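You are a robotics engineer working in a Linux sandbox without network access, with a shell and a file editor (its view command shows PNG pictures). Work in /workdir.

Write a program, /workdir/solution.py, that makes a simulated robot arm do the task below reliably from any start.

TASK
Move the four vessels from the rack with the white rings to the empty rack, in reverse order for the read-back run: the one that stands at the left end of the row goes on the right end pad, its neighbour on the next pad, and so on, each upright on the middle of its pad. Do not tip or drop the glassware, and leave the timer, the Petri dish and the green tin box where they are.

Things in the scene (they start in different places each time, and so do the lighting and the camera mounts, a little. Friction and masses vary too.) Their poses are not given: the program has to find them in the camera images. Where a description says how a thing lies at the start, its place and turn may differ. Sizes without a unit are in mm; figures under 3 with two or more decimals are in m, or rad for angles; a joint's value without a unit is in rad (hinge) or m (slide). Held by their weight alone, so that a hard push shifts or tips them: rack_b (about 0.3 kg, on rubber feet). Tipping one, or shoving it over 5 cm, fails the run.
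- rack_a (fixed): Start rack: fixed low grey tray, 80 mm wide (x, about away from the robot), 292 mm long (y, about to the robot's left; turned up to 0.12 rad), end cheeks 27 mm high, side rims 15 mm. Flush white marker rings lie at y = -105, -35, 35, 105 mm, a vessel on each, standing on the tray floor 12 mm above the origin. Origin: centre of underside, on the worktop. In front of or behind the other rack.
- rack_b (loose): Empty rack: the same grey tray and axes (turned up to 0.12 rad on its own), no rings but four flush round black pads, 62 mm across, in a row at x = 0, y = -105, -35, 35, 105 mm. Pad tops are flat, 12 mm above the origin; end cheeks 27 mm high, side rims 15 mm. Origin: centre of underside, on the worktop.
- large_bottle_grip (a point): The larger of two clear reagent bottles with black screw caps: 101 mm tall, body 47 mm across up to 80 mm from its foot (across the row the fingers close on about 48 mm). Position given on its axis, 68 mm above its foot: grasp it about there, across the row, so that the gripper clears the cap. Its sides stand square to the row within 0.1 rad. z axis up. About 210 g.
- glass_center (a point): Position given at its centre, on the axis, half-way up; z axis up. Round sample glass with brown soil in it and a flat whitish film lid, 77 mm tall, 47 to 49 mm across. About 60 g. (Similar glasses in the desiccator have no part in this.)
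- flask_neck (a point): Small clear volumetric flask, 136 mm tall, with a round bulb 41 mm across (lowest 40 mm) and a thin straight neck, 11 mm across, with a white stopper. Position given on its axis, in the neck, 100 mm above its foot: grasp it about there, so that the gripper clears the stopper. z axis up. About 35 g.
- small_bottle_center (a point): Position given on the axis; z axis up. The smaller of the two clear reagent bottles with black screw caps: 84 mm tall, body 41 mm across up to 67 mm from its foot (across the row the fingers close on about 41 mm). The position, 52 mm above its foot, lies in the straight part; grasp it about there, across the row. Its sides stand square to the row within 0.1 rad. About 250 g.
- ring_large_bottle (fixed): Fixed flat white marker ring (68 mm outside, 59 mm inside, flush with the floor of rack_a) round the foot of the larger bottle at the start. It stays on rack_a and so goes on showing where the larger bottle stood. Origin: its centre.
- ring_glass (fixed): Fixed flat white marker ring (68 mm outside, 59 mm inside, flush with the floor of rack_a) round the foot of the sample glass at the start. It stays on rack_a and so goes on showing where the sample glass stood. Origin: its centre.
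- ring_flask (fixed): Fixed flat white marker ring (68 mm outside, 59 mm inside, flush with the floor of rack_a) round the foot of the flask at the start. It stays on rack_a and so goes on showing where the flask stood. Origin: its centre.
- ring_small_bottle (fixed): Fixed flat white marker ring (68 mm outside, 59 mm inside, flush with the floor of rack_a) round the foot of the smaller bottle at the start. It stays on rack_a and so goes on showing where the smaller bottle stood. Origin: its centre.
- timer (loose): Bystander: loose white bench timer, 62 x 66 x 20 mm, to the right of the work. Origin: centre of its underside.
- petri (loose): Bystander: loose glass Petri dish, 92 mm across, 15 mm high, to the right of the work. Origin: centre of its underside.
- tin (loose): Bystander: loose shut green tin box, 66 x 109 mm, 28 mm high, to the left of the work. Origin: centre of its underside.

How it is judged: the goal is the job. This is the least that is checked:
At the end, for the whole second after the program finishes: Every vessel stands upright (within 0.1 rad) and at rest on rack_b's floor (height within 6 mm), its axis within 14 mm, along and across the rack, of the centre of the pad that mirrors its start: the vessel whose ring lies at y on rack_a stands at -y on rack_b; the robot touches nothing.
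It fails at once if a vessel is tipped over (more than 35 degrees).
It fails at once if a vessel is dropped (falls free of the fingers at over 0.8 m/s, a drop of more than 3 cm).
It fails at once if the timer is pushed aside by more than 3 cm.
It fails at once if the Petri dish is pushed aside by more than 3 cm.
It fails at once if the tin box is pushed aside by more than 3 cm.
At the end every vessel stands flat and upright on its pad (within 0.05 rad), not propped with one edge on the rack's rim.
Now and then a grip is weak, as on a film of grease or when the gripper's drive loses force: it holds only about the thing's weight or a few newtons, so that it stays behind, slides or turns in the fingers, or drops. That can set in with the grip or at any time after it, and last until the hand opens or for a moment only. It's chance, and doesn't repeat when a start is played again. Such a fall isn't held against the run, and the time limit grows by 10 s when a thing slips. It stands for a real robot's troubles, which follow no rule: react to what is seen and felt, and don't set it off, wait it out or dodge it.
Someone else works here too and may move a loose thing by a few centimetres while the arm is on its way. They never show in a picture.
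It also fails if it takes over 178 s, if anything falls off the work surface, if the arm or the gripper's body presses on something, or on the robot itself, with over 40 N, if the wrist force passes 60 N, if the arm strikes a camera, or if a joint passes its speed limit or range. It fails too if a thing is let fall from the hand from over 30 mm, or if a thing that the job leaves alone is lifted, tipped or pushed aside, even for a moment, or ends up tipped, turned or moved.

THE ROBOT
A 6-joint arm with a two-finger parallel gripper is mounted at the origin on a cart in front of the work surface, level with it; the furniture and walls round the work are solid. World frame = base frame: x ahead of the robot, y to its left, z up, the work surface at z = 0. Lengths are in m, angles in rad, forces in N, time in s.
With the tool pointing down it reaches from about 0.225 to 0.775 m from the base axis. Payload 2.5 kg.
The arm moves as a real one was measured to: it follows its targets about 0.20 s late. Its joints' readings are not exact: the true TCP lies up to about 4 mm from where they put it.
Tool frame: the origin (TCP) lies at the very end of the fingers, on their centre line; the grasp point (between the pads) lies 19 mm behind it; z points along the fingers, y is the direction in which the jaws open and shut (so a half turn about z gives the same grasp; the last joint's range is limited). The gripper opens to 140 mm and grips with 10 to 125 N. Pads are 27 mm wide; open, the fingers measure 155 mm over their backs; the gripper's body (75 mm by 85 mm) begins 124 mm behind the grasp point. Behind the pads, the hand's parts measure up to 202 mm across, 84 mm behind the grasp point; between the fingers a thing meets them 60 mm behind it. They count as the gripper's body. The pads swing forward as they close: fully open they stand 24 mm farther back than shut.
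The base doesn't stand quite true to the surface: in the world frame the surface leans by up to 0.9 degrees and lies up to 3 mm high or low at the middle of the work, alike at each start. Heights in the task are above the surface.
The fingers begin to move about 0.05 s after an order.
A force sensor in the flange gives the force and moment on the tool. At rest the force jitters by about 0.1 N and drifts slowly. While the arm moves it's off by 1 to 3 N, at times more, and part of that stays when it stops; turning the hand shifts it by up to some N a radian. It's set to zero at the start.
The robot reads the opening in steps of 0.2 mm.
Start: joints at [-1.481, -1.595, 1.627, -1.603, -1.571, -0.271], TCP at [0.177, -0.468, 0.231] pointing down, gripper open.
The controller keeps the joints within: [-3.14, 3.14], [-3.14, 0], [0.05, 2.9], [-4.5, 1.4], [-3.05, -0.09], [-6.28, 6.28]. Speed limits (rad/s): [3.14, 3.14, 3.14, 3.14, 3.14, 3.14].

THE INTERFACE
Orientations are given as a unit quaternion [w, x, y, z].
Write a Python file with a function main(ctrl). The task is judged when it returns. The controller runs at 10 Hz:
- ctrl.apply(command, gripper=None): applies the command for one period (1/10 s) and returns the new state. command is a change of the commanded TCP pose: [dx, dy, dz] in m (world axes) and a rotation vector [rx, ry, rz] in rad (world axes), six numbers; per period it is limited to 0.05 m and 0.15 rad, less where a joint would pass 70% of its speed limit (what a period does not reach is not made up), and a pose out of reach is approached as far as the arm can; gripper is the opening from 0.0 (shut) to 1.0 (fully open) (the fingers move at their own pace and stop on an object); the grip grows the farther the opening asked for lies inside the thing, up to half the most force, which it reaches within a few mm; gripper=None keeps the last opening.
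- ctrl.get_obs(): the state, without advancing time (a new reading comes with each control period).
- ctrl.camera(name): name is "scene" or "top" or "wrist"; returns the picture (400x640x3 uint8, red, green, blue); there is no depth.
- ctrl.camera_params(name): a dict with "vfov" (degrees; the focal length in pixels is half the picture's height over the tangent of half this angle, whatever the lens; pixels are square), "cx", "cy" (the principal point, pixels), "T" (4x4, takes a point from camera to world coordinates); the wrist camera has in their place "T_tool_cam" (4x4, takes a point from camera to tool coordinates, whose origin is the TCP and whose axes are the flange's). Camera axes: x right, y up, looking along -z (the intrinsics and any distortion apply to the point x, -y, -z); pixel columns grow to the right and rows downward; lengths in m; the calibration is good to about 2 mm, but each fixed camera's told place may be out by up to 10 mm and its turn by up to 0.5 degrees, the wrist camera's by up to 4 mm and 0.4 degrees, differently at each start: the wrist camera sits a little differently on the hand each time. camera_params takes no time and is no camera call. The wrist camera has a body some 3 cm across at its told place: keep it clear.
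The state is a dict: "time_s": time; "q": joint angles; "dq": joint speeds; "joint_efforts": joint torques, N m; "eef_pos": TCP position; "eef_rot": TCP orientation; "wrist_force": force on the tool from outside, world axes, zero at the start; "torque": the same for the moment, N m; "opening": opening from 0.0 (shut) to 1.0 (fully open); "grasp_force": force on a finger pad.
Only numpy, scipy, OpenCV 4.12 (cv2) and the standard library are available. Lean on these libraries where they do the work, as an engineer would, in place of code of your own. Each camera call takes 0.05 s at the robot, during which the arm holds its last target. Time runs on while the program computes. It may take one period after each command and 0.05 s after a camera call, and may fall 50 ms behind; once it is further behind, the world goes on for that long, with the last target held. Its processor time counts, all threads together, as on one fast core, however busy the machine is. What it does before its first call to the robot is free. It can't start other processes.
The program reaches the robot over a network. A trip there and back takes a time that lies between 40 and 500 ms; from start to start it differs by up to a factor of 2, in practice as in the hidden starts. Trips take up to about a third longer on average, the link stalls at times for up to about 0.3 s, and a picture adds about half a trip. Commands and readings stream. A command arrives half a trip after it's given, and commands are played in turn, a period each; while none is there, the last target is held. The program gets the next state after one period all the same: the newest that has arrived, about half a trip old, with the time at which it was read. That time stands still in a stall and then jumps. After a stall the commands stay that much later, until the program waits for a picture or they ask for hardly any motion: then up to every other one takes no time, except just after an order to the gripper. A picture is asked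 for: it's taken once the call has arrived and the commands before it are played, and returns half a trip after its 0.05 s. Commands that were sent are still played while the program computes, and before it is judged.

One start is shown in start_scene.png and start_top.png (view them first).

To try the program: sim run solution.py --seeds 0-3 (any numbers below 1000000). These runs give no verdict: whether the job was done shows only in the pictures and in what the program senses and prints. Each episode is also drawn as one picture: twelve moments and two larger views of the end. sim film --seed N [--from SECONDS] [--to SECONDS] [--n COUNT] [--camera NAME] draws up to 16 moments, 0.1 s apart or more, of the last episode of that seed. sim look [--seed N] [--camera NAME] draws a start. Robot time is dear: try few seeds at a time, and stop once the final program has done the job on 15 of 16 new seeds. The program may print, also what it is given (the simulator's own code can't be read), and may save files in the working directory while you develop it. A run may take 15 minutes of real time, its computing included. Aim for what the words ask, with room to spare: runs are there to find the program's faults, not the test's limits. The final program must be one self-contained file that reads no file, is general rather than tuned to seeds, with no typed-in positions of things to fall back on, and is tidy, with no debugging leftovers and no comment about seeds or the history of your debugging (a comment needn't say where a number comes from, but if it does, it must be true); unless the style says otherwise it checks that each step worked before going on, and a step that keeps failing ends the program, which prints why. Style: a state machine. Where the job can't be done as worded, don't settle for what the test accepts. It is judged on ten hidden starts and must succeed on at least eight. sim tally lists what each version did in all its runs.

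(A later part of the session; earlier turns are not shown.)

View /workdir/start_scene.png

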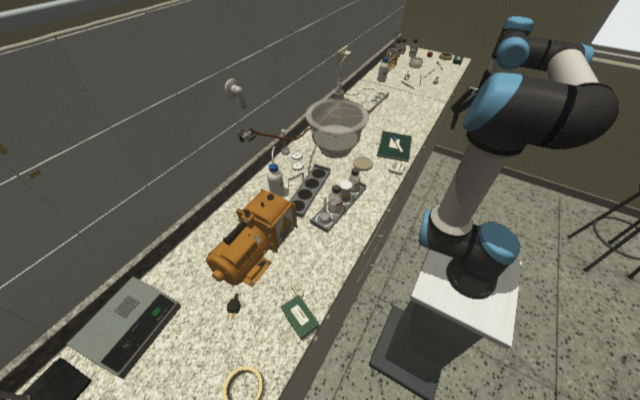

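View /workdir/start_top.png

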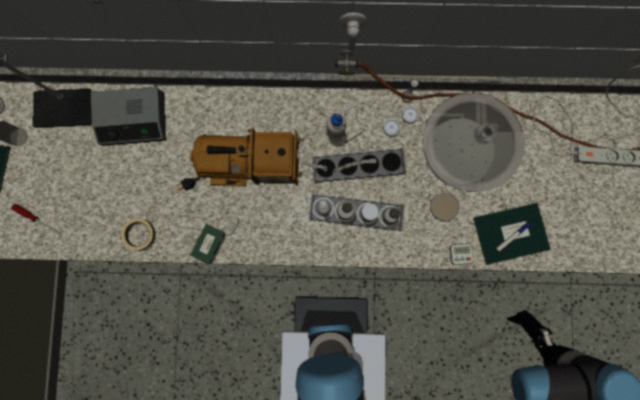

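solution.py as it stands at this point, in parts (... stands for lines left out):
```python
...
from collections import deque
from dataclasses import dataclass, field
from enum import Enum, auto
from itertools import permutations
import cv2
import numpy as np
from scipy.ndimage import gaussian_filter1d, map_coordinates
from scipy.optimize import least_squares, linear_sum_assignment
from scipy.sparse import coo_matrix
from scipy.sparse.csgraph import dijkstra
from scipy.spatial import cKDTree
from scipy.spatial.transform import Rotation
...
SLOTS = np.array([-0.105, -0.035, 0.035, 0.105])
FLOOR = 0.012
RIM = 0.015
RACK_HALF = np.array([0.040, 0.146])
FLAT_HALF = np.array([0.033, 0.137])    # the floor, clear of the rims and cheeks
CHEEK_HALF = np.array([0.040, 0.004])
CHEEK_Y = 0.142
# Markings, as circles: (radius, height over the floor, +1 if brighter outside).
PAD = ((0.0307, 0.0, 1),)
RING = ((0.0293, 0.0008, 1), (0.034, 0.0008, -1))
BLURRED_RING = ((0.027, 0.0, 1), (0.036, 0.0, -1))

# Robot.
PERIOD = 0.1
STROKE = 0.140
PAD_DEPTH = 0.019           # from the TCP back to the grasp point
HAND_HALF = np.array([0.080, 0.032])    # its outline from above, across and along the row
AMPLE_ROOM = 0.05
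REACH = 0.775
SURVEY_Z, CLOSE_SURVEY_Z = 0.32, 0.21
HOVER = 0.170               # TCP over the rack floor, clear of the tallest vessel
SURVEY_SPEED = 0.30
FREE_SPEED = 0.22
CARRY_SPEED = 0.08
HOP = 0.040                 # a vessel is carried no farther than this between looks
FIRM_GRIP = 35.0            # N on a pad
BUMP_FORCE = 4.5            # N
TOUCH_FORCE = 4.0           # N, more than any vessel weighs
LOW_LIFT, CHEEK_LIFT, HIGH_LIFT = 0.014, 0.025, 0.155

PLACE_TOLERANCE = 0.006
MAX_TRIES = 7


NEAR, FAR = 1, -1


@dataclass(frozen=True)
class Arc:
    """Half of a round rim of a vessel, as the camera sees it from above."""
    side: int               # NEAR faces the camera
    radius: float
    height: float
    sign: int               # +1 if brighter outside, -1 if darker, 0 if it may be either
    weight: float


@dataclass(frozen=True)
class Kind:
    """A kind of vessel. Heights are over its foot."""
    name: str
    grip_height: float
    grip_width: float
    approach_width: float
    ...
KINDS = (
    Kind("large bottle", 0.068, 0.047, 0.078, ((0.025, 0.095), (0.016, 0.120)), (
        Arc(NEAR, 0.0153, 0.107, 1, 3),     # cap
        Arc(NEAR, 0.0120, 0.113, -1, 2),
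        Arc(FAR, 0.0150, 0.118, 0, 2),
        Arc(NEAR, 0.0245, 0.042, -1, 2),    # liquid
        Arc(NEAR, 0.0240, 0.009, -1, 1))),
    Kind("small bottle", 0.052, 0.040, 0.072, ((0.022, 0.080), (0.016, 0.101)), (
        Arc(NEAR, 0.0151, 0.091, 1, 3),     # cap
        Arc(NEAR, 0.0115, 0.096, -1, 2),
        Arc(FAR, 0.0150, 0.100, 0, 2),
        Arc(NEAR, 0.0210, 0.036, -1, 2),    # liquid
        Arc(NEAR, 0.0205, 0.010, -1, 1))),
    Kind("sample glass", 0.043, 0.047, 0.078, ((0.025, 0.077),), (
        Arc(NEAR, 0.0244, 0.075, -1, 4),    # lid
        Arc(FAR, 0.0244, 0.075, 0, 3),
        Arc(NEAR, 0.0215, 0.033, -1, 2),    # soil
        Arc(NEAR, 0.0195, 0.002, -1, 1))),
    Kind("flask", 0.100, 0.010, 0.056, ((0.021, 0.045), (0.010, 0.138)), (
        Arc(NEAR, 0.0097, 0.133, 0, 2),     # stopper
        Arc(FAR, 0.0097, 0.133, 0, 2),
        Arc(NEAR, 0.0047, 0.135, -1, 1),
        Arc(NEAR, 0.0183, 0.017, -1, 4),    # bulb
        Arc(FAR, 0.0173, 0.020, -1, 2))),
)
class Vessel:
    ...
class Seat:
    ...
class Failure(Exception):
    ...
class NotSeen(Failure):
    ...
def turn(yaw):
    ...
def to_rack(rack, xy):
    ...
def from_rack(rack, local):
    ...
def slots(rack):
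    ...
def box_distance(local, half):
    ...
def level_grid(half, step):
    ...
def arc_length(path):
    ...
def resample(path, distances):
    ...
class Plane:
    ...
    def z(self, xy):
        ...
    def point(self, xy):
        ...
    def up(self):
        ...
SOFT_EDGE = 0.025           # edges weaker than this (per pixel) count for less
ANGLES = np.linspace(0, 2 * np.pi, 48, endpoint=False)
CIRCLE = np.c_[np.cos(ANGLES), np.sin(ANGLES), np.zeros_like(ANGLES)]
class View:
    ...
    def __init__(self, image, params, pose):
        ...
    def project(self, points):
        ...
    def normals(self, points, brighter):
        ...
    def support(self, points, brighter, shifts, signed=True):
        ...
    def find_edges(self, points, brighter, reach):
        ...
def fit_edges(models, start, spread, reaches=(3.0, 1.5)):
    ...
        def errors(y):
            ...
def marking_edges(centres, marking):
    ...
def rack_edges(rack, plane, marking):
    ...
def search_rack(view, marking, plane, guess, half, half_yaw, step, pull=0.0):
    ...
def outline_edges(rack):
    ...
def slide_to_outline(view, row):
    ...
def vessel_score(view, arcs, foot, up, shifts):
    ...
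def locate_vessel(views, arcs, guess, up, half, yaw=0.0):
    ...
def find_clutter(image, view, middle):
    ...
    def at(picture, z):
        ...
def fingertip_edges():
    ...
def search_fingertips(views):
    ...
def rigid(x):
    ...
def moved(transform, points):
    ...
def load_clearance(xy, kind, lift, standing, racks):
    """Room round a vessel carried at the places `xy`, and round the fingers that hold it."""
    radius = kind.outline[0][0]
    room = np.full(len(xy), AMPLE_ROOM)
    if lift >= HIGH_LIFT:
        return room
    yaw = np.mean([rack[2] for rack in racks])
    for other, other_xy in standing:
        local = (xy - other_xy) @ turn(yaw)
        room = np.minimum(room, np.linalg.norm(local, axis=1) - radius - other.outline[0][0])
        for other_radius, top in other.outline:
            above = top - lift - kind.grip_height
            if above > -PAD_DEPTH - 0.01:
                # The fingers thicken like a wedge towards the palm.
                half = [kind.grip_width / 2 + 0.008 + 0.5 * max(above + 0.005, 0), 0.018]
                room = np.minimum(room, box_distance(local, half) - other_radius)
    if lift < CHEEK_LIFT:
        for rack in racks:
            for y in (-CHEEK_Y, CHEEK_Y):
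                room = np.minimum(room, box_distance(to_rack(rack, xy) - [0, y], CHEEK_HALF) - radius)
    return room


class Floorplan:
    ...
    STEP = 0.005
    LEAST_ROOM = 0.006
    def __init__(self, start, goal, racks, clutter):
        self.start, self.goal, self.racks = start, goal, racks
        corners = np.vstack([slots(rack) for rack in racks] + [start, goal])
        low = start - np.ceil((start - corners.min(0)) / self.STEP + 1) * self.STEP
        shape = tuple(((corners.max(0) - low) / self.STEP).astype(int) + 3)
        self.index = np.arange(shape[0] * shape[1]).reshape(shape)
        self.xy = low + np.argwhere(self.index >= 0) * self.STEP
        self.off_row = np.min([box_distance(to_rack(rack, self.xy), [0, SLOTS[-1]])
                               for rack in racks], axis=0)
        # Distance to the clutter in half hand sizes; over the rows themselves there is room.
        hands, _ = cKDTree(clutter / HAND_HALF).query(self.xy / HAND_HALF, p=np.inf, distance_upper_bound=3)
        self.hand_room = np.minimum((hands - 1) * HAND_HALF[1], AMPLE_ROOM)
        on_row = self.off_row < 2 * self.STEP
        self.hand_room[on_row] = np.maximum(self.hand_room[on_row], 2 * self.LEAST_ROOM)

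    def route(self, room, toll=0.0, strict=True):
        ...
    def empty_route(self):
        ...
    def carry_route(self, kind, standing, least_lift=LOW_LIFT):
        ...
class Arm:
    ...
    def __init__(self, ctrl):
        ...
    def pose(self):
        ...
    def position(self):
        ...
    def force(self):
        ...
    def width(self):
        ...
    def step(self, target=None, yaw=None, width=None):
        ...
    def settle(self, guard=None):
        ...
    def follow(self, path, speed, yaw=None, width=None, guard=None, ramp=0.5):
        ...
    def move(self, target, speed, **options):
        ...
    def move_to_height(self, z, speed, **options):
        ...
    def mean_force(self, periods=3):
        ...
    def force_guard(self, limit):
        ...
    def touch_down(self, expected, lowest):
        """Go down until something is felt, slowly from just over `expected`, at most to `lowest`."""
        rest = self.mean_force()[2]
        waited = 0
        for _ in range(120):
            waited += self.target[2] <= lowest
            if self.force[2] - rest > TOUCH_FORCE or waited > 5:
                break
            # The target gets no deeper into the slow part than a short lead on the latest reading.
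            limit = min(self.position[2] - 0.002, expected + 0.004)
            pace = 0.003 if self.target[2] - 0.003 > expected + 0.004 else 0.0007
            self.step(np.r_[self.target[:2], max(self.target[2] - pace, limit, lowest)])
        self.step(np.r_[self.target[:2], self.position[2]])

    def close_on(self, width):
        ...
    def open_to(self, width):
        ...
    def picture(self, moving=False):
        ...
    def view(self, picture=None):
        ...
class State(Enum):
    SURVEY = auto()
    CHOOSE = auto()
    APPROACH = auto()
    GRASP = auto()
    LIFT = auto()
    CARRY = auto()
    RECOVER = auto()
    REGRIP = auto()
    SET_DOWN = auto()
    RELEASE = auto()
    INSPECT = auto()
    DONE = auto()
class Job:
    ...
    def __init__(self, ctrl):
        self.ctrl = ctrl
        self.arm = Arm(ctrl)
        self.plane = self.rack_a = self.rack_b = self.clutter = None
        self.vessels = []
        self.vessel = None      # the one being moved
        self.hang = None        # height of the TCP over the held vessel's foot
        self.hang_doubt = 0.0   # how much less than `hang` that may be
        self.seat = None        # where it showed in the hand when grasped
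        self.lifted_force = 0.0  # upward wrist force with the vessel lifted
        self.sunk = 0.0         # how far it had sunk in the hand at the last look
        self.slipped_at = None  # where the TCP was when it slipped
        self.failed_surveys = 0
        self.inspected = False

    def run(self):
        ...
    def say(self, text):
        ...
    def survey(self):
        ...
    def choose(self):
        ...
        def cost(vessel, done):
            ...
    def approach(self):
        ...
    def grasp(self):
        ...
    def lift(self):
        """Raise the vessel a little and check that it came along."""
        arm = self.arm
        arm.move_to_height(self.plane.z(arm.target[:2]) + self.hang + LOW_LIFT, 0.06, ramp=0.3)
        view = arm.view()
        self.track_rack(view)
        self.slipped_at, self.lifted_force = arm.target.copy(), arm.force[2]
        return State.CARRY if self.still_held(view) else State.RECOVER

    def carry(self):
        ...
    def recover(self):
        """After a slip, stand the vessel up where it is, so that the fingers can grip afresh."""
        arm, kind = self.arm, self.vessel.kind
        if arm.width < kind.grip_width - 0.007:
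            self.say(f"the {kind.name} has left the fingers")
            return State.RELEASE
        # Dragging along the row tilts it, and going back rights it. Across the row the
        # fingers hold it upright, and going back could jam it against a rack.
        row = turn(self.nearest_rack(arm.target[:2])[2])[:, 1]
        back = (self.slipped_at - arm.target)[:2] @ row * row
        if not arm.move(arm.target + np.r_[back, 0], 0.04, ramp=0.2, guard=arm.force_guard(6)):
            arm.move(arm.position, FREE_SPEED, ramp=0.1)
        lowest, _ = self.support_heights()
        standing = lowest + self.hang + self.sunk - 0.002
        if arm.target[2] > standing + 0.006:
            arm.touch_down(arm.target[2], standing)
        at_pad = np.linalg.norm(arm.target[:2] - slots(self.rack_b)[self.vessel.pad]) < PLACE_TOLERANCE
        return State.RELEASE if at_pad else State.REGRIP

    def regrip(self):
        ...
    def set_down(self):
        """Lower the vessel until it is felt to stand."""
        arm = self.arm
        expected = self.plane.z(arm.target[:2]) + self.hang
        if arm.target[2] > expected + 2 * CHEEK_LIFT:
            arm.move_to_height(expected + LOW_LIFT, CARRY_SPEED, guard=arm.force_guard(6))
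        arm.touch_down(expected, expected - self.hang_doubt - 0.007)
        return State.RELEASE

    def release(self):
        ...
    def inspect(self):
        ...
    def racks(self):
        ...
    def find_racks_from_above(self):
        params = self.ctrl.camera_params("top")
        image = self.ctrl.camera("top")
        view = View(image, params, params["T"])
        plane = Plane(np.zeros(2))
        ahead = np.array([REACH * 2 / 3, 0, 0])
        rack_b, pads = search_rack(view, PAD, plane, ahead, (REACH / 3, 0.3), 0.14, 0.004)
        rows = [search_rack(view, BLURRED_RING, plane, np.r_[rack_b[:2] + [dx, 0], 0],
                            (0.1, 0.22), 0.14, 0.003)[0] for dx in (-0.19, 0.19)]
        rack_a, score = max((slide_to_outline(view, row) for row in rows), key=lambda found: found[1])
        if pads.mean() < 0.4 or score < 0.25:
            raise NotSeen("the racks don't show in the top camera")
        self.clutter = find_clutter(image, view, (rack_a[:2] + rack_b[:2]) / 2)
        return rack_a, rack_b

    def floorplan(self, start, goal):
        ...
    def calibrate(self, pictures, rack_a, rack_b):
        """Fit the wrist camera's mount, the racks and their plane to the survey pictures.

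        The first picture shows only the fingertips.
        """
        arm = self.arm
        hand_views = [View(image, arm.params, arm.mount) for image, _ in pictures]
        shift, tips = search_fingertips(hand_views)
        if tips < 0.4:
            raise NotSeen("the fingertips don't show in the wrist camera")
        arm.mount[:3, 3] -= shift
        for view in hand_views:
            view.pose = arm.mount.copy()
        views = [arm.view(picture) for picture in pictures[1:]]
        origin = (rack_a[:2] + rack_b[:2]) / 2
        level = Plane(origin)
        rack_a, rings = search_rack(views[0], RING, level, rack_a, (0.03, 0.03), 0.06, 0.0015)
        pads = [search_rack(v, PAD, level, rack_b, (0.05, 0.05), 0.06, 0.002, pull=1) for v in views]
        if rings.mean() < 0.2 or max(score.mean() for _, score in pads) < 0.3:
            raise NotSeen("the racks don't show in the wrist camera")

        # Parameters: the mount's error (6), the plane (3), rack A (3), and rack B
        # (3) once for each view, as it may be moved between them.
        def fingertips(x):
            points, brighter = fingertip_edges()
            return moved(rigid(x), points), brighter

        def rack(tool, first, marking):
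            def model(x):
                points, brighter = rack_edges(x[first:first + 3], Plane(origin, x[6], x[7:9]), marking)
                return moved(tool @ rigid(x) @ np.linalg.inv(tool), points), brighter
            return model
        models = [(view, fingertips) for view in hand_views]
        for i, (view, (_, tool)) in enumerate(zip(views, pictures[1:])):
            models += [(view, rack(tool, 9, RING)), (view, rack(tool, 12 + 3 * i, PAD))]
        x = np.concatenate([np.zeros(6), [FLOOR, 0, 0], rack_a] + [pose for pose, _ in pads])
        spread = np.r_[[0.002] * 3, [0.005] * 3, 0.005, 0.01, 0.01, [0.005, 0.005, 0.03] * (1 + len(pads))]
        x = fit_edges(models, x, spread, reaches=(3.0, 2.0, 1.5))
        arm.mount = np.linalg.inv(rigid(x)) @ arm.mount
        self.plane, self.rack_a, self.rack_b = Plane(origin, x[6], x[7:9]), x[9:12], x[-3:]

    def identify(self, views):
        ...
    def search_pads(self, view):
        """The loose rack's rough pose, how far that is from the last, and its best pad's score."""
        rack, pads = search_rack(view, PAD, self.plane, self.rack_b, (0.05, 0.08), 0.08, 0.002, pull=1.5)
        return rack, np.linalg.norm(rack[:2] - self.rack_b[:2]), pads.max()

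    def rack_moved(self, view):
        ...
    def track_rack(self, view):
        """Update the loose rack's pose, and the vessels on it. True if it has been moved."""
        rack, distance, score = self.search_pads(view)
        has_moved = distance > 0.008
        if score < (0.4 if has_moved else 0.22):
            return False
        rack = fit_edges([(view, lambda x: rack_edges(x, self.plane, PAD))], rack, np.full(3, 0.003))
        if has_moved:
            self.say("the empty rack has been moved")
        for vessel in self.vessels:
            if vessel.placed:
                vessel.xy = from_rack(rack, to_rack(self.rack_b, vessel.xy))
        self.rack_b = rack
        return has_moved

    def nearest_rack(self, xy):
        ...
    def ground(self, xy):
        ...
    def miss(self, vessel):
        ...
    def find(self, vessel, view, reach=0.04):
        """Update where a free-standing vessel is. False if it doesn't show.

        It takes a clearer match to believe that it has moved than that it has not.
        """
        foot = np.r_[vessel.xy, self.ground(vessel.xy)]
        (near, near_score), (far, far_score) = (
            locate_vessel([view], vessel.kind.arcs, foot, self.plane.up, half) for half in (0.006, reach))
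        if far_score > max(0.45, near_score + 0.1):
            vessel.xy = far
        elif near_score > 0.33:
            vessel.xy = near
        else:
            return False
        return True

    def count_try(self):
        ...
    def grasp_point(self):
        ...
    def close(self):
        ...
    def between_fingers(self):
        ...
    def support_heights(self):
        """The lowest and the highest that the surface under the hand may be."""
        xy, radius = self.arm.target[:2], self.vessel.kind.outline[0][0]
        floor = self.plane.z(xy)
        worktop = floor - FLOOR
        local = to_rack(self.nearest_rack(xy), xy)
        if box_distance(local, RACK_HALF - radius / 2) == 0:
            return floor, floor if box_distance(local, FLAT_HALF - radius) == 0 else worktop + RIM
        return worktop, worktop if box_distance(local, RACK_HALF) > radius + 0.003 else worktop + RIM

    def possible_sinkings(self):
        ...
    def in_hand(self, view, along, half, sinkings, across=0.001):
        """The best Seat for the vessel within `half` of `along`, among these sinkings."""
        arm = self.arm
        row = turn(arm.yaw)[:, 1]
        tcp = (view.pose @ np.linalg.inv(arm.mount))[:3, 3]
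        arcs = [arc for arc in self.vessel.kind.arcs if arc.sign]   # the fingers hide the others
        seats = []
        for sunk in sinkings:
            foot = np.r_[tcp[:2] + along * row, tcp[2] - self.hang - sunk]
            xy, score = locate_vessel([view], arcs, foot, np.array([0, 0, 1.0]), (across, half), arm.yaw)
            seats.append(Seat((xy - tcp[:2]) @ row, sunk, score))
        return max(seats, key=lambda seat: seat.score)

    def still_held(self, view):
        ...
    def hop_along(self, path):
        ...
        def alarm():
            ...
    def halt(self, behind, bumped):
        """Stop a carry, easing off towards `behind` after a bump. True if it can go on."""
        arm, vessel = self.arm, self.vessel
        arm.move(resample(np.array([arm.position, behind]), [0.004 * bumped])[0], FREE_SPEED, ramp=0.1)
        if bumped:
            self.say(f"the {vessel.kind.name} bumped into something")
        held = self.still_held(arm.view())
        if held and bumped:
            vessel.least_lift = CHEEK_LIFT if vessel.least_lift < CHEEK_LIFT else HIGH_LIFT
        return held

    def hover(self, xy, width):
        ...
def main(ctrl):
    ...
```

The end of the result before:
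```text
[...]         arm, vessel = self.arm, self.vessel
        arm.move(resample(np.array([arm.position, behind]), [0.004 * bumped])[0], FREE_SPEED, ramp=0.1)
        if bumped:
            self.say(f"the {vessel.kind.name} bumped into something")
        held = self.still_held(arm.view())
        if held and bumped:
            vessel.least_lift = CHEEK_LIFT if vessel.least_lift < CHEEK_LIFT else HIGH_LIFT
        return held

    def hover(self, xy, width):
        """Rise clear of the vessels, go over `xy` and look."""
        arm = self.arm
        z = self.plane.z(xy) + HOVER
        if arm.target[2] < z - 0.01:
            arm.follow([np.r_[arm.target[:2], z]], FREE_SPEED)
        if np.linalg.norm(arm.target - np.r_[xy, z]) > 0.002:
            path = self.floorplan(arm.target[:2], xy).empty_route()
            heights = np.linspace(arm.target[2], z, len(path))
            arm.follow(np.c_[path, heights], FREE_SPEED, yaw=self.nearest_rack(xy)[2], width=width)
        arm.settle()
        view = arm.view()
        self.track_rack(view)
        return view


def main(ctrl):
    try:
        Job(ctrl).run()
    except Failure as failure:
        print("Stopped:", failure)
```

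```bash
cd /workdir; python3 - <<'E'
s=open('solution.py').read()
def rep(a,b):
    global s
    assert s.count(a)==1,(s.count(a),a)
    s=s.replace(a,b)
i=s.index("# Robot.\n");j=s.index("@dataclass(frozen=True)\nclass Arc")
s=s[:i]+'''# Robot.
PERIOD = 0.1
STROKE = 0.140
REACH = 0.775
PAD_DEPTH = 0.019                       # from the TCP back to the grasp point
HAND_HALF = np.array([0.080, 0.032])    # its outline from above, across and along the row

# Motion.
SURVEY_Z, CLOSE_SURVEY_Z = 0.32, 0.21
HOVER = 0.170               # TCP over the rack floor, clear of the tallest vessel
# A carried vessel's foot over the rack floor, to clear the rims, the cheeks or the vessels.
LOW_LIFT, CHEEK_LIFT, HIGH_LIFT = 0.014, 0.025, 0.155
SURVEY_SPEED, FREE_SPEED, CARRY_SPEED = 0.30, 0.22, 0.08
HOP = 0.040                 # a vessel is carried no farther than this between looks
AMPLE_ROOM = 0.05

# Checks. Forces are in N.
FIRM_GRIP = 35.0
BUMP_FORCE = 4.5
TOUCH_FORCE = 4.0           # more than any vessel weighs
PLACE_TOLERANCE = 0.006
MAX_TRIES = 7

NEAR, FAR = 1, -1


'''+s[j:]
rep('''        """Lower the vessel until it is felt to stand."""''','''        """Lower the vessel until it is felt to stand.

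        In a weak grip it slides instead and nothing is felt, so the descent has an end.
        """''')
rep("        self.lifted_force = 0.0  # upward wrist force with the vessel lifted\n","        self.loaded = 0.0       # upward wrist force with the vessel lifted\n")
s=s.replace("self.lifted_force","self.loaded")
rep("        self.hand_room = np","        self.hand_room = np")
rep("hands, _ = cKDTree(clutter / HAND_HALF).query(self.xy / HAND_HALF, p=np.inf, distance_upper_bound=3)","hands, _ = cKDTree(clutter / HAND_HALF).query(self.xy / HAND_HALF, p=np.inf,\n                                                      distance_upper_bound=3)")
rep("room = np.minimum(room, box_distance(to_rack(rack, xy) - [0, y], CHEEK_HALF) - radius)","local = to_rack(rack, xy) - [0, y]\n                room = np.minimum(room, box_distance(local, CHEEK_HALF) - radius)")
rep("Go down until something is felt, slowly from just over `expected`, at most to `lowest`.","Go down until something is felt or to `lowest`, slowly from just over `expected`.")
rep("at_pad = np.linalg.norm(arm.target[:2] - slots(self.rack_b)[self.vessel.pad]) < PLACE_TOLERANCE\n        return State.RELEASE if at_pad else State.REGRIP","to_pad = np.linalg.norm(arm.target[:2] - slots(self.rack_b)[self.vessel.pad])\n        return State.RELEASE if to_pad < PLACE_TOLERANCE else State.REGRIP")
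rep("rack_a, score = max((slide_to_outline(view, row) for row in rows), key=lambda found: found[1])","rack_a, score = max((slide_to_outline(view, row) for row in rows), key=lambda f: f[1])")
rep("pads = [search_rack(v, PAD, level, rack_b, (0.05, 0.05), 0.06, 0.002, pull=1) for v in views]","pads = [search_rack(view, PAD, level, rack_b, (0.05, 0.05), 0.06, 0.002, pull=1)\n                for view in views]")
rep("points, brighter = rack_edges(x[first:first + 3], Plane(origin, x[6], x[7:9]), marking)","plane = Plane(origin, x[6], x[7:9])\n                points, brighter = rack_edges(x[first:first + 3], plane, marking)")
rep("0.005, 0.01, 0.01, [0.005, 0.005, 0.03] * (1","0.005, 0.01, 0.01,\n                       [0.005, 0.005, 0.03] * (1")
rep("(0.05, 0.08), 0.08, 0.002, pull=1.5)","(0.05, 0.08), 0.08,\n                                 step=0.002, pull=1.5)")
rep("rack = fit_edges([(view, lambda x: rack_edges(x, self.plane, PAD))], rack, np.full(3, 0.003))","rack = fit_edges([(view, lambda x: rack_edges(x, self.plane, PAD))], rack,\n                         spread=np.full(3, 0.003))")
rep("self.plane.up, half) for half in (0.006, reach))","self.plane.up, half)\n            for half in (0.006, reach))")
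rep("""            return floor, floor if box_distance(local, FLAT_HALF - radius) == 0 else worktop + RIM
        return worktop, worktop if box_distance(local, RACK_HALF) > radius + 0.003 else worktop + RIM
""","""            lowest, clear_of_rims = floor, box_distance(local, FLAT_HALF - radius) == 0
        else:
            lowest, clear_of_rims = worktop, box_distance(local, RACK_HALF) > radius + 0.003
        return lowest, lowest if clear_of_rims else worktop + RIM
""")
rep("foot, np.array([0, 0, 1.0]), (across, half), arm.yaw)","foot, np.array([0, 0, 1.0]),\n                                      (across, half), arm.yaw)")
rep("        arm.move(resample(np.array([arm.position, behind]), [0.004 * bumped])[0], FREE_SPEED, ramp=0.1)","        stop = resample(np.array([arm.position, behind]), [0.004 if bumped else 0.0])[0]\n        arm.move(stop, FREE_SPEED, ramp=0.1)")
open('solution.py','w').write(s)
E
awk 'length>100{print FNR": "$0}' solution.py; sed -n '/    def grasp(self)/,/    def regrip/p' solution.py; sim run solution.py --seeds 100-107 | sed 's/(forces.*limit)//' | grep -v -E 'printed|placed,'
```

```text
    def grasp(self):
        """Go down round the vessel, check that it is still there, and close on it."""
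        arm, vessel, kind = self.arm, self.vessel, self.vessel.kind
        self.hang, self.hang_doubt = kind.grip_height - PAD_DEPTH, 0.0
        if np.linalg.norm(vessel.xy - arm.target[:2]) > 0.003:
            arm.follow([np.r_[vessel.xy, arm.target[2]]], FREE_SPEED)
        if not arm.move(self.grasp_point(), 0.13, guard=arm.force_guard(8)):
            self.say("touched something on the way down")
            return State.APPROACH
        self.find(vessel, arm.view())   # if it is hidden from here, the look from above stands
        if np.linalg.norm(self.grasp_point() - arm.target) > 0.009:
            self.say(f"the {kind.name} is not between the fingers")
            return State.APPROACH
        arm.follow([self.grasp_point()], 0.03, ramp=0.1)
        return self.close()

    def lift(self):
        """Raise the vessel a little and check that it came along."""
        arm = self.arm
        arm.move_to_height(self.plane.z(arm.target[:2]) + self.hang + LOW_LIFT, 0.06, ramp=0.3)
        view = arm.view()
        self.track_rack(view)
        self.slipped_at, self.loaded = arm.target.copy(), arm.force[2]
        return State.CARRY if self.still_held(view) else State.RECOVER

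    def carry(self):
        """Bring the vessel over its pad, looking again in case the rack has been moved."""
        arm, vessel = self.arm, self.vessel
        for _ in range(MAX_TRIES):
            goal = slots(self.rack_b)[vessel.pad] - turn(self.rack_b[2]) @ [0, self.seat.along]
            if np.linalg.norm(goal - arm.target[:2]) < 0.003:
                arm.follow([np.r_[goal, arm.target[2]]], 0.03, ramp=0.1)
                return State.SET_DOWN
            standing = [(v.kind, v.xy) for v in self.vessels if v is not vessel]
            path, lift, _ = self.floorplan(arm.target[:2], goal).carry_route(
                vessel.kind, standing, vessel.least_lift)
            path = self.plane.point(path) + [0, 0, self.hang + lift]
            if path[0, 2] > arm.target[2] + 0.003:
                arm.move(path[0], CARRY_SPEED)
            if not self.hop_along(path):
                return State.RECOVER
        raise Failure(f"the carry of the {vessel.kind.name} keeps being interrupted")

    def recover(self):
        """After a slip, stand the vessel up where it is, so that the fingers can grip afresh."""
        arm, kind = self.arm, self.vessel.kind
        if arm.width < kind.grip_width - 0.007:
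            self.say(f"the {kind.name} has left the fingers")
            return State.RELEASE
        # Dragging along the row tilts it, and going back rights it. Across the row the
        # fingers hold it upright, and going back could jam it against a rack.
        row = turn(self.nearest_rack(arm.target[:2])[2])[:, 1]
        back = (self.slipped_at - arm.target)[:2] @ row * row
        if not arm.move(arm.target + np.r_[back, 0], 0.04, ramp=0.2, guard=arm.force_guard(6)):
            arm.move(arm.position, FREE_SPEED, ramp=0.1)
        lowest, _ = self.support_heights()
        standing = lowest + self.hang + self.sunk - 0.002
        if arm.target[2] > standing + 0.006:
            arm.touch_down(arm.target[2], standing)
        to_pad = np.linalg.norm(arm.target[:2] - slots(self.rack_b)[self.vessel.pad])
        return State.RELEASE if to_pad < PLACE_TOLERANCE else State.REGRIP

    def regrip(self):
seed 100: ran (97.05 s, 2.69 s of it while the program computed)
  peaks : {'wrist_N': 16.64, 'joint_speed': 0.27}
       8.4 s  from right to left: flask, large bottle, sample glass, small bottle
      95.4 s  all four vessels stand on their pads, at most 2.7 mm off centre
seed 101: ran (97.78 s, 2.63 s of it while the program computed)
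  peaks : {'wrist_N': 23.78, 'joint_speed': 0.26}
       8.3 s  from right to left: small bottle, sample glass, flask, large bottle
      96.1 s  all four vessels stand on their pads, at most 2.1 mm off centre
seed 102: ran (99.04 s, 2.73 s of it while the program computed)
  peaks : {'wrist_N': 16.88, 'joint_speed': 0.27}; upsets: ['rack_b was moved 26 mm at 7.9 s']
       8.8 s  from right to left: large bottle, sample glass, small bottle, flask
      97.4 s  all four vessels stand on their pads, at most 2.6 mm off centre
seed 103: ran (94.67 s, 2.56 s of it while the program computed)
  peaks : {'wrist_N': 20.44, 'joint_speed': 0.26}; upsets: ['rack_b was moved 18 mm at 7.3 s']
       8.2 s  from right to left: large bottle, small bottle, sample glass, flask
      93.0 s  all four vessels stand on their pads, at most 2.5 mm off centre
seed 104: ran (110.49 s, 2.62 s of it while the program computed)
  peaks : {'wrist_N': 15.59, 'joint_speed': 0.26}
       9.3 s  from right to left: sample glass, large bottle, flask, small bottle
     108.8 s  all four vessels stand on their pads, at most 2.4 mm off centre
seed 105: ran (109.32 s, 2.75 s of it while the program computed)
  peaks : {'wrist_N': 15.99, 'joint_speed': 0.28}; upsets: ['rack_b was moved 29 mm at 12.9 s']
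       8.7 s  from right to left: small bottle, large bottle, flask, sample glass
      16.5 s  weak grip on the small bottle: 16 N
      19.0 s  weak grip on the small bottle: 5 N
      22.9 s  the empty rack has been moved
     107.7 s  all four vessels stand on their pads, at most 1.8 mm off centre
seed 106: ran (102.75 s, 2.45 s of it while the program computed)
  peaks : {'wrist_N': 23.64, 'joint_speed': 0.27}
       8.5 s  from right to left: sample glass, large bottle, small bottle, flask
      78.3 s  weak grip on the sample glass: 2 N
     101.0 s  all four vessels stand on their pads, at most 1.6 mm off centre
seed 107: ran (94.87 s, 2.81 s of it while the program computed)
  peaks : {'wrist_N': 14.45, 'joint_speed': 0.27}
       7.9 s  from right to left: flask, small bottle, sample glass, large bottle
      93.2 s  all four vessels stand on their pads, at most 3.4 mm off centre
seed 100 drawn, picture: /workdir/pics/film_45_100.png
seed 101 drawn, picture: /workdir/pics/film_45_101.png
seed 102 drawn, picture: /workdir/pics/film_45_102.png
seed 103 drawn, picture: /workdir/pics/film_45_103.png
seed 104 drawn, picture: /workdir/pics/film_45_104.png
seed 105 drawn, picture: /workdir/pics/film_45_105.png
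seed 106 drawn, picture: /workdir/pics/film_45_106.png
seed 107 drawn, picture: /workdir/pics/film_45_107.png
8 run
```

```bash
cd /workdir; sim run solution.py --seeds 108-115 | sed 's/(forces.*limit)//' | grep -v -E 'printed|placed,|drawn'; python3 - <<'E'
import cv2,glob,numpy as np
for name,rng in(('m',range(100,108)),('m1',range(108,116))):
    T=[]
    for s in rng:
        f=sorted(glob.glob(f'pics/film_*_{s}.png'))[-1];im=cv2.imread(f)
        st=cv2.resize(im[70:160,110:200],(330,330),interpolation=cv2.INTER_CUBIC)
        e=im[675:1005,170:470].copy();cv2.putText(e,str(s),(5,320),0,.9,(0,0,255),2)
        top=cv2.resize(im[790:975,820:1060],(428,330),interpolation=cv2.INTER_CUBIC)
        T.append(np.hstack([e,top]))
    cv2.imwrite(f'd/{name}.png',np.vstack([np.hstack(T[i:i+2]) for i in range(0,8,2)]))
E
sim tally
```

View /workdir/d/m.png

View /workdir/d/m1.png

```text
seed 108: ran (94.94 s, 2.79 s of it while the program computed)
  peaks : {'wrist_N': 15.69, 'joint_speed': 0.27}; upsets: ['rack_b was moved 27 mm at 7.1 s']
       8.0 s  from right to left: large bottle, small bottle, flask, sample glass
      93.3 s  all four vessels stand on their pads, at most 1.8 mm off centre
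seed 109: ran (92.29 s, 2.74 s of it while the program computed)
  peaks : {'wrist_N': 27.37, 'joint_speed': 0.27}
       7.1 s  from right to left: flask, sample glass, large bottle, small bottle
      90.6 s  all four vessels stand on their pads, at most 4.1 mm off centre
seed 110: ran (96.74 s, 2.57 s of it while the program computed)
  peaks : {'wrist_N': 25.7, 'joint_speed': 0.27}
       8.0 s  from right to left: large bottle, sample glass, flask, small bottle
      95.1 s  all four vessels stand on their pads, at most 2.2 mm off centre
seed 111: ran (93.47 s, 2.58 s of it while the program computed)
  peaks : {'wrist_N': 13.77, 'joint_speed': 0.26}
       8.0 s  from right to left: flask, sample glass, small bottle, large bottle
      91.8 s  all four vessels stand on their pads, at most 2.3 mm off centre
seed 112: ran (107.65 s, 2.78 s of it while the program computed)
  peaks : {'wrist_N': 15.91, 'joint_speed': 0.28}
       8.8 s  from right to left: flask, small bottle, large bottle, sample glass
      54.0 s  the empty rack has been moved
      57.7 s  the empty rack has been moved
     106.0 s  the empty rack has been moved
     106.0 s  all four vessels stand on their pads, at most 2.6 mm off centre
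seed 113: ran (100.26 s, 2.8 s of it while the program computed)
  peaks : {'wrist_N': 14.72, 'joint_speed': 0.27}
       8.5 s  from right to left: flask, sample glass, large bottle, small bottle
      98.6 s  all four vessels stand on their pads, at most 3.0 mm off centre
seed 114: ran (101.92 s, 2.45 s of it while the program computed)
  peaks : {'wrist_N': 24.75, 'joint_speed': 0.29}
       8.4 s  from right to left: flask, sample glass, small bottle, large bottle
     100.2 s  all four vessels stand on their pads, at most 1.9 mm off centre
seed 115: ran (93.25 s, 2.72 s of it while the program computed)
  peaks : {'wrist_N': 23.34, 'joint_speed': 0.26}
       7.8 s  from right to left: small bottle, sample glass, large bottle, flask
      91.6 s  all four vessels stand on their pads, at most 2.9 mm off centre
8 run
version 1, p0.py: 1 runs, on seeds 1; peak wrist force 1 N, highest fall 0 mm, largest shift of a thing to be left alone 0 mm
version 2, p1.py: 2 runs, on seeds 1-2; peak wrist force 1 N, highest fall 0 mm, largest shift of a thing to be left alone 0 mm
version 3, p1.py: 5 runs, on seeds 3-7; peak wrist force 1 N, highest fall 0 mm, largest shift of a thing to be left alone 0 mm
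version 4, dev.py: 2 runs, on seeds 1-2; peak wrist force 13 N, highest fall 0 mm, largest shift of a thing to be left alone 0 mm
version 5, dev.py: 3 runs, on seeds 1-3; peak wrist force 34 N, highest fall 0 mm, largest shift of a thing to be left alone 0 mm
version 6, dev.py: 4 runs, on seeds 3-6; peak wrist force 29 N, highest fall 0 mm, largest shift of a thing to be left alone 0 mm
version 7, dev.py: 8 runs, on seeds 7-14; peak wrist force 61 N, highest fall 0 mm, largest shift of a thing to be left alone 0 mm
version 8, dev.py: 4 runs, on seeds 12-15; peak wrist force 61 N, highest fall 14 mm, largest shift of a thing to be left alone 0 mm
version 9, dev.py: 4 runs, on seeds 12-15; peak wrist force 25 N, highest fall 17 mm, largest shift of a thing to be left alone 0 mm
version 10, dev.py: 4 runs, on seeds 16-19; peak wrist force 49 N, highest fall 6 mm, largest shift of a thing to be left alone 0 mm
version 11, solution.py as it stands: 16 runs, on seeds 100-115; peak wrist force 27 N, highest fall 0 mm, largest shift of a thing to be left alone 0 mm
```

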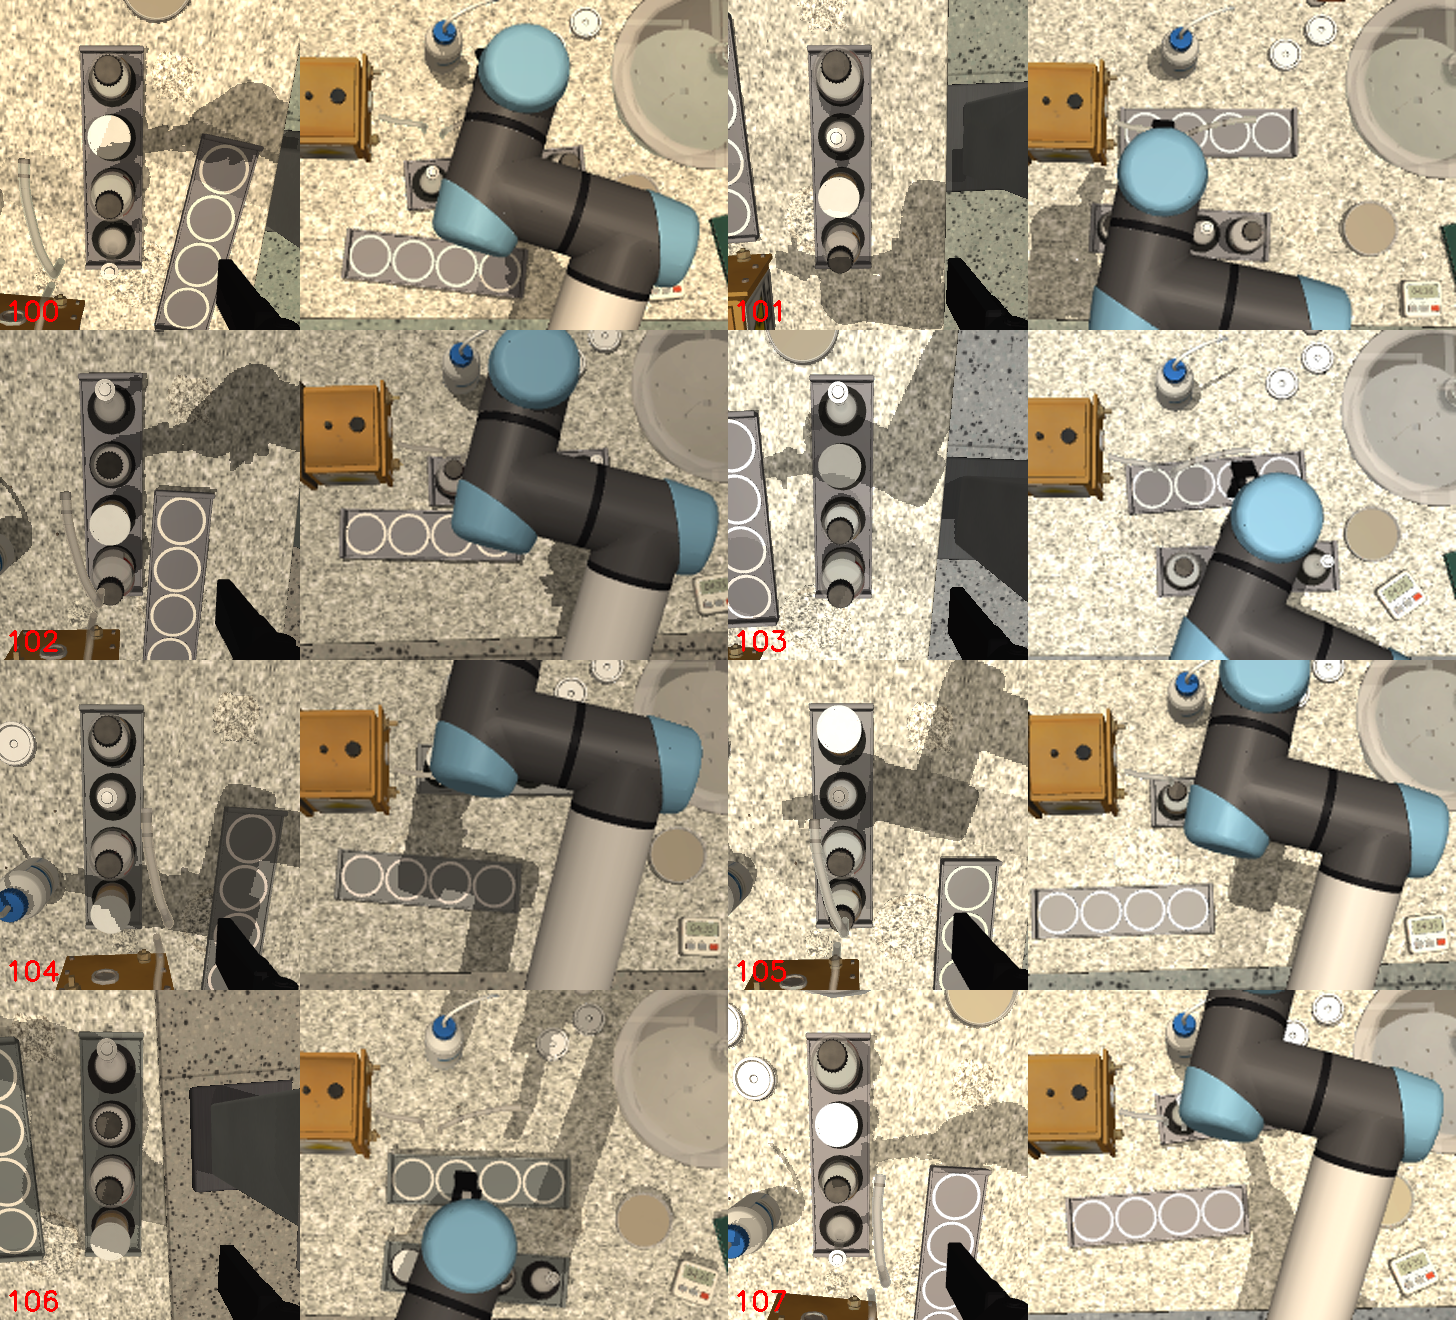

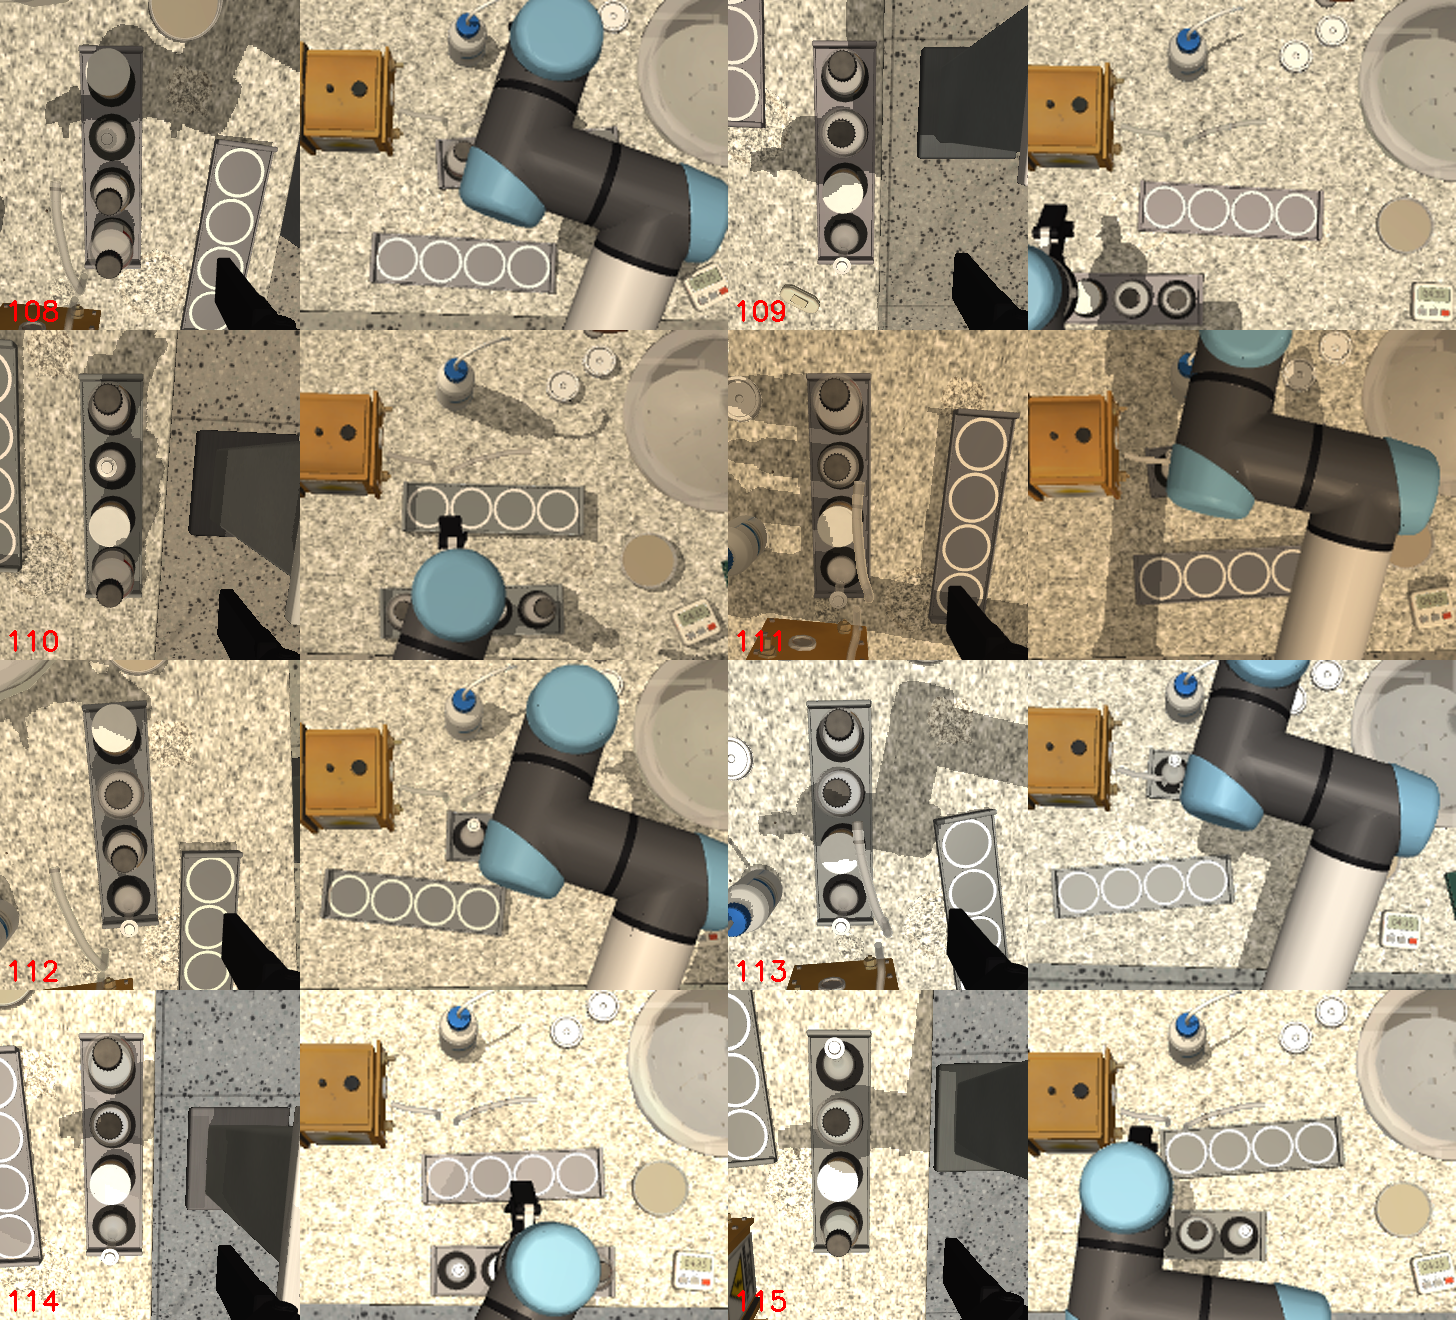

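```bash
cd /workdir; sim film --seed 112 --from 0 --to 107 --n 9 --camera top; sim film --seed 112 --from 52 --to 59 --n 6 --camera wrist; ls -t pics | head -2; python3 - <<'E'
import cv2,glob,os,numpy as np
f=sorted(glob.glob('pics/part_*_112.png'),key=os.path.getmtime)
a,b=cv2.imread(f[0]),cv2.imread(f[1]);print(a.shape,b.shape)
t=[a[r*300:(r+1)*300,c*400:(c+1)*400] for r in range(3) for c in range(3)]
t=[cv2.resize(x[90:200,150:290],(400,314),interpolation=cv2.INTER_CUBIC) for x in t]
cv2.imwrite('d/m.png',np.vstack([np.hstack(t[i:i+3]) for i in(0,3,6)]+[b]))
E
rm -f dev.py; grep -n -i -E 'debug|seed|open\(' solution.py
```

View /workdir/d/m.png

```text
picture: /workdir/pics/part_2_112.png
picture: /workdir/pics/part_3_112.png
part_3_112.png
part_2_112.png
(900, 1200, 3) (600, 1200, 3)
```

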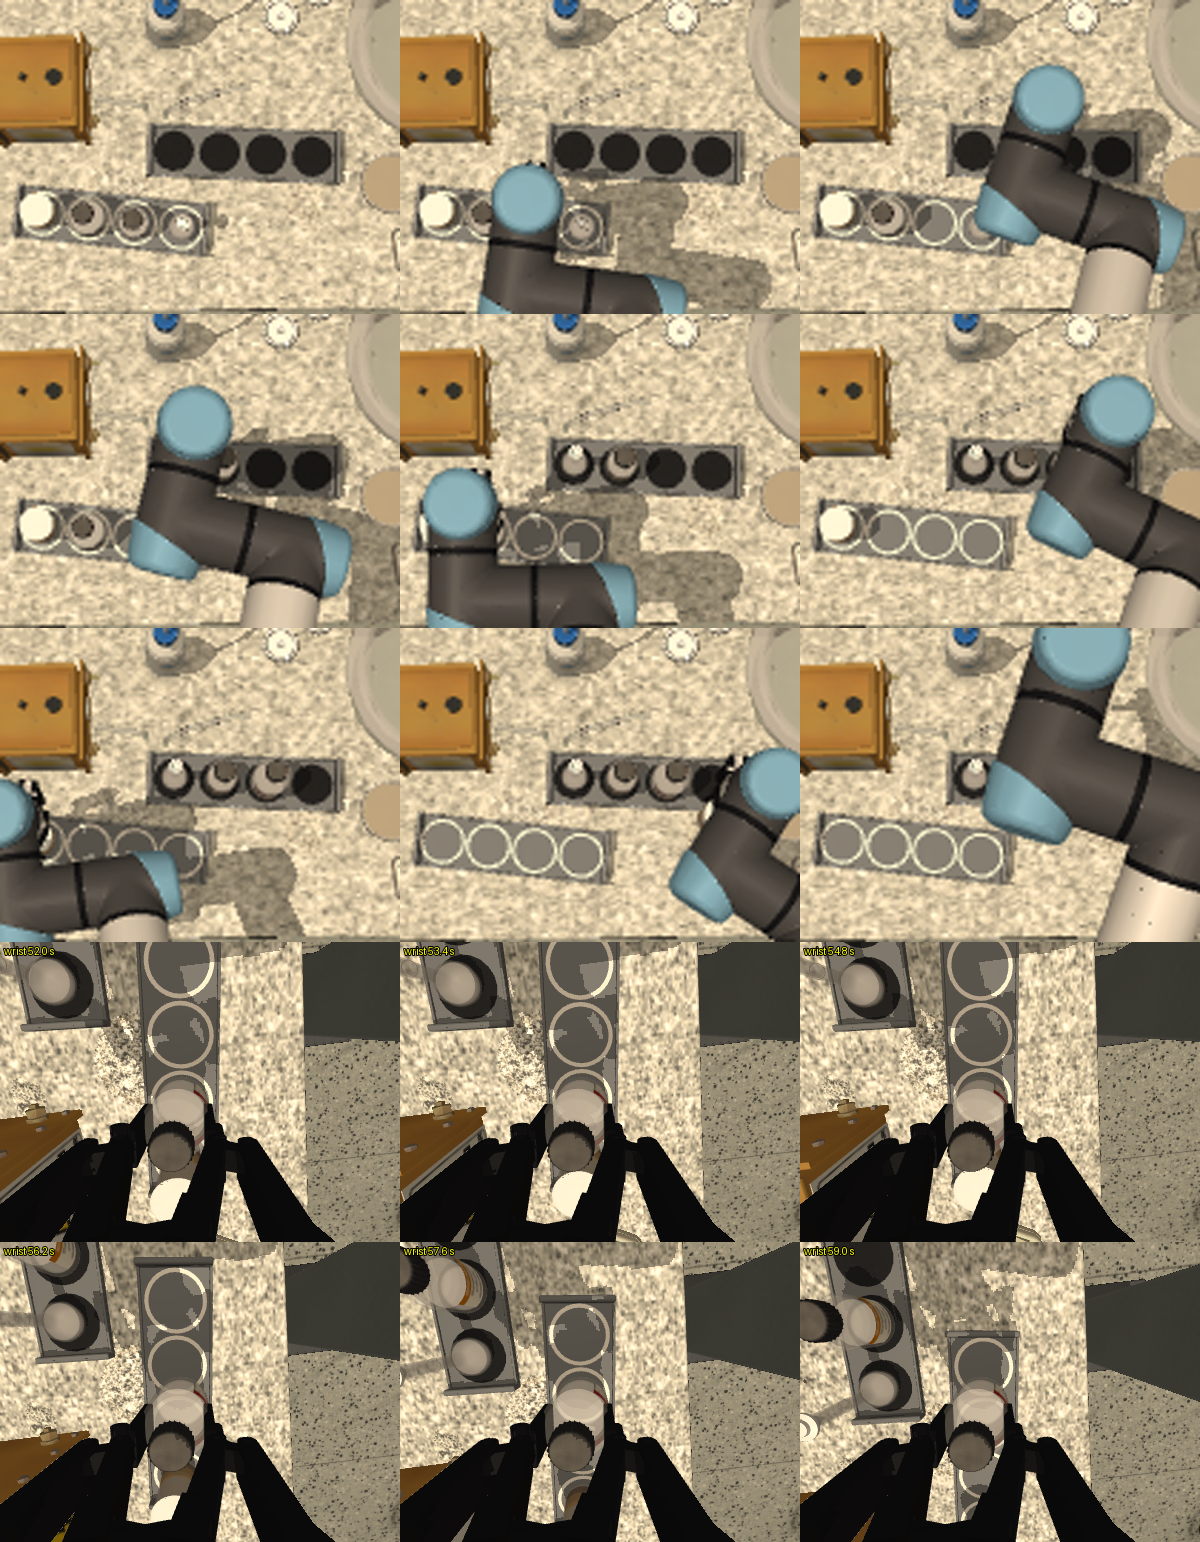

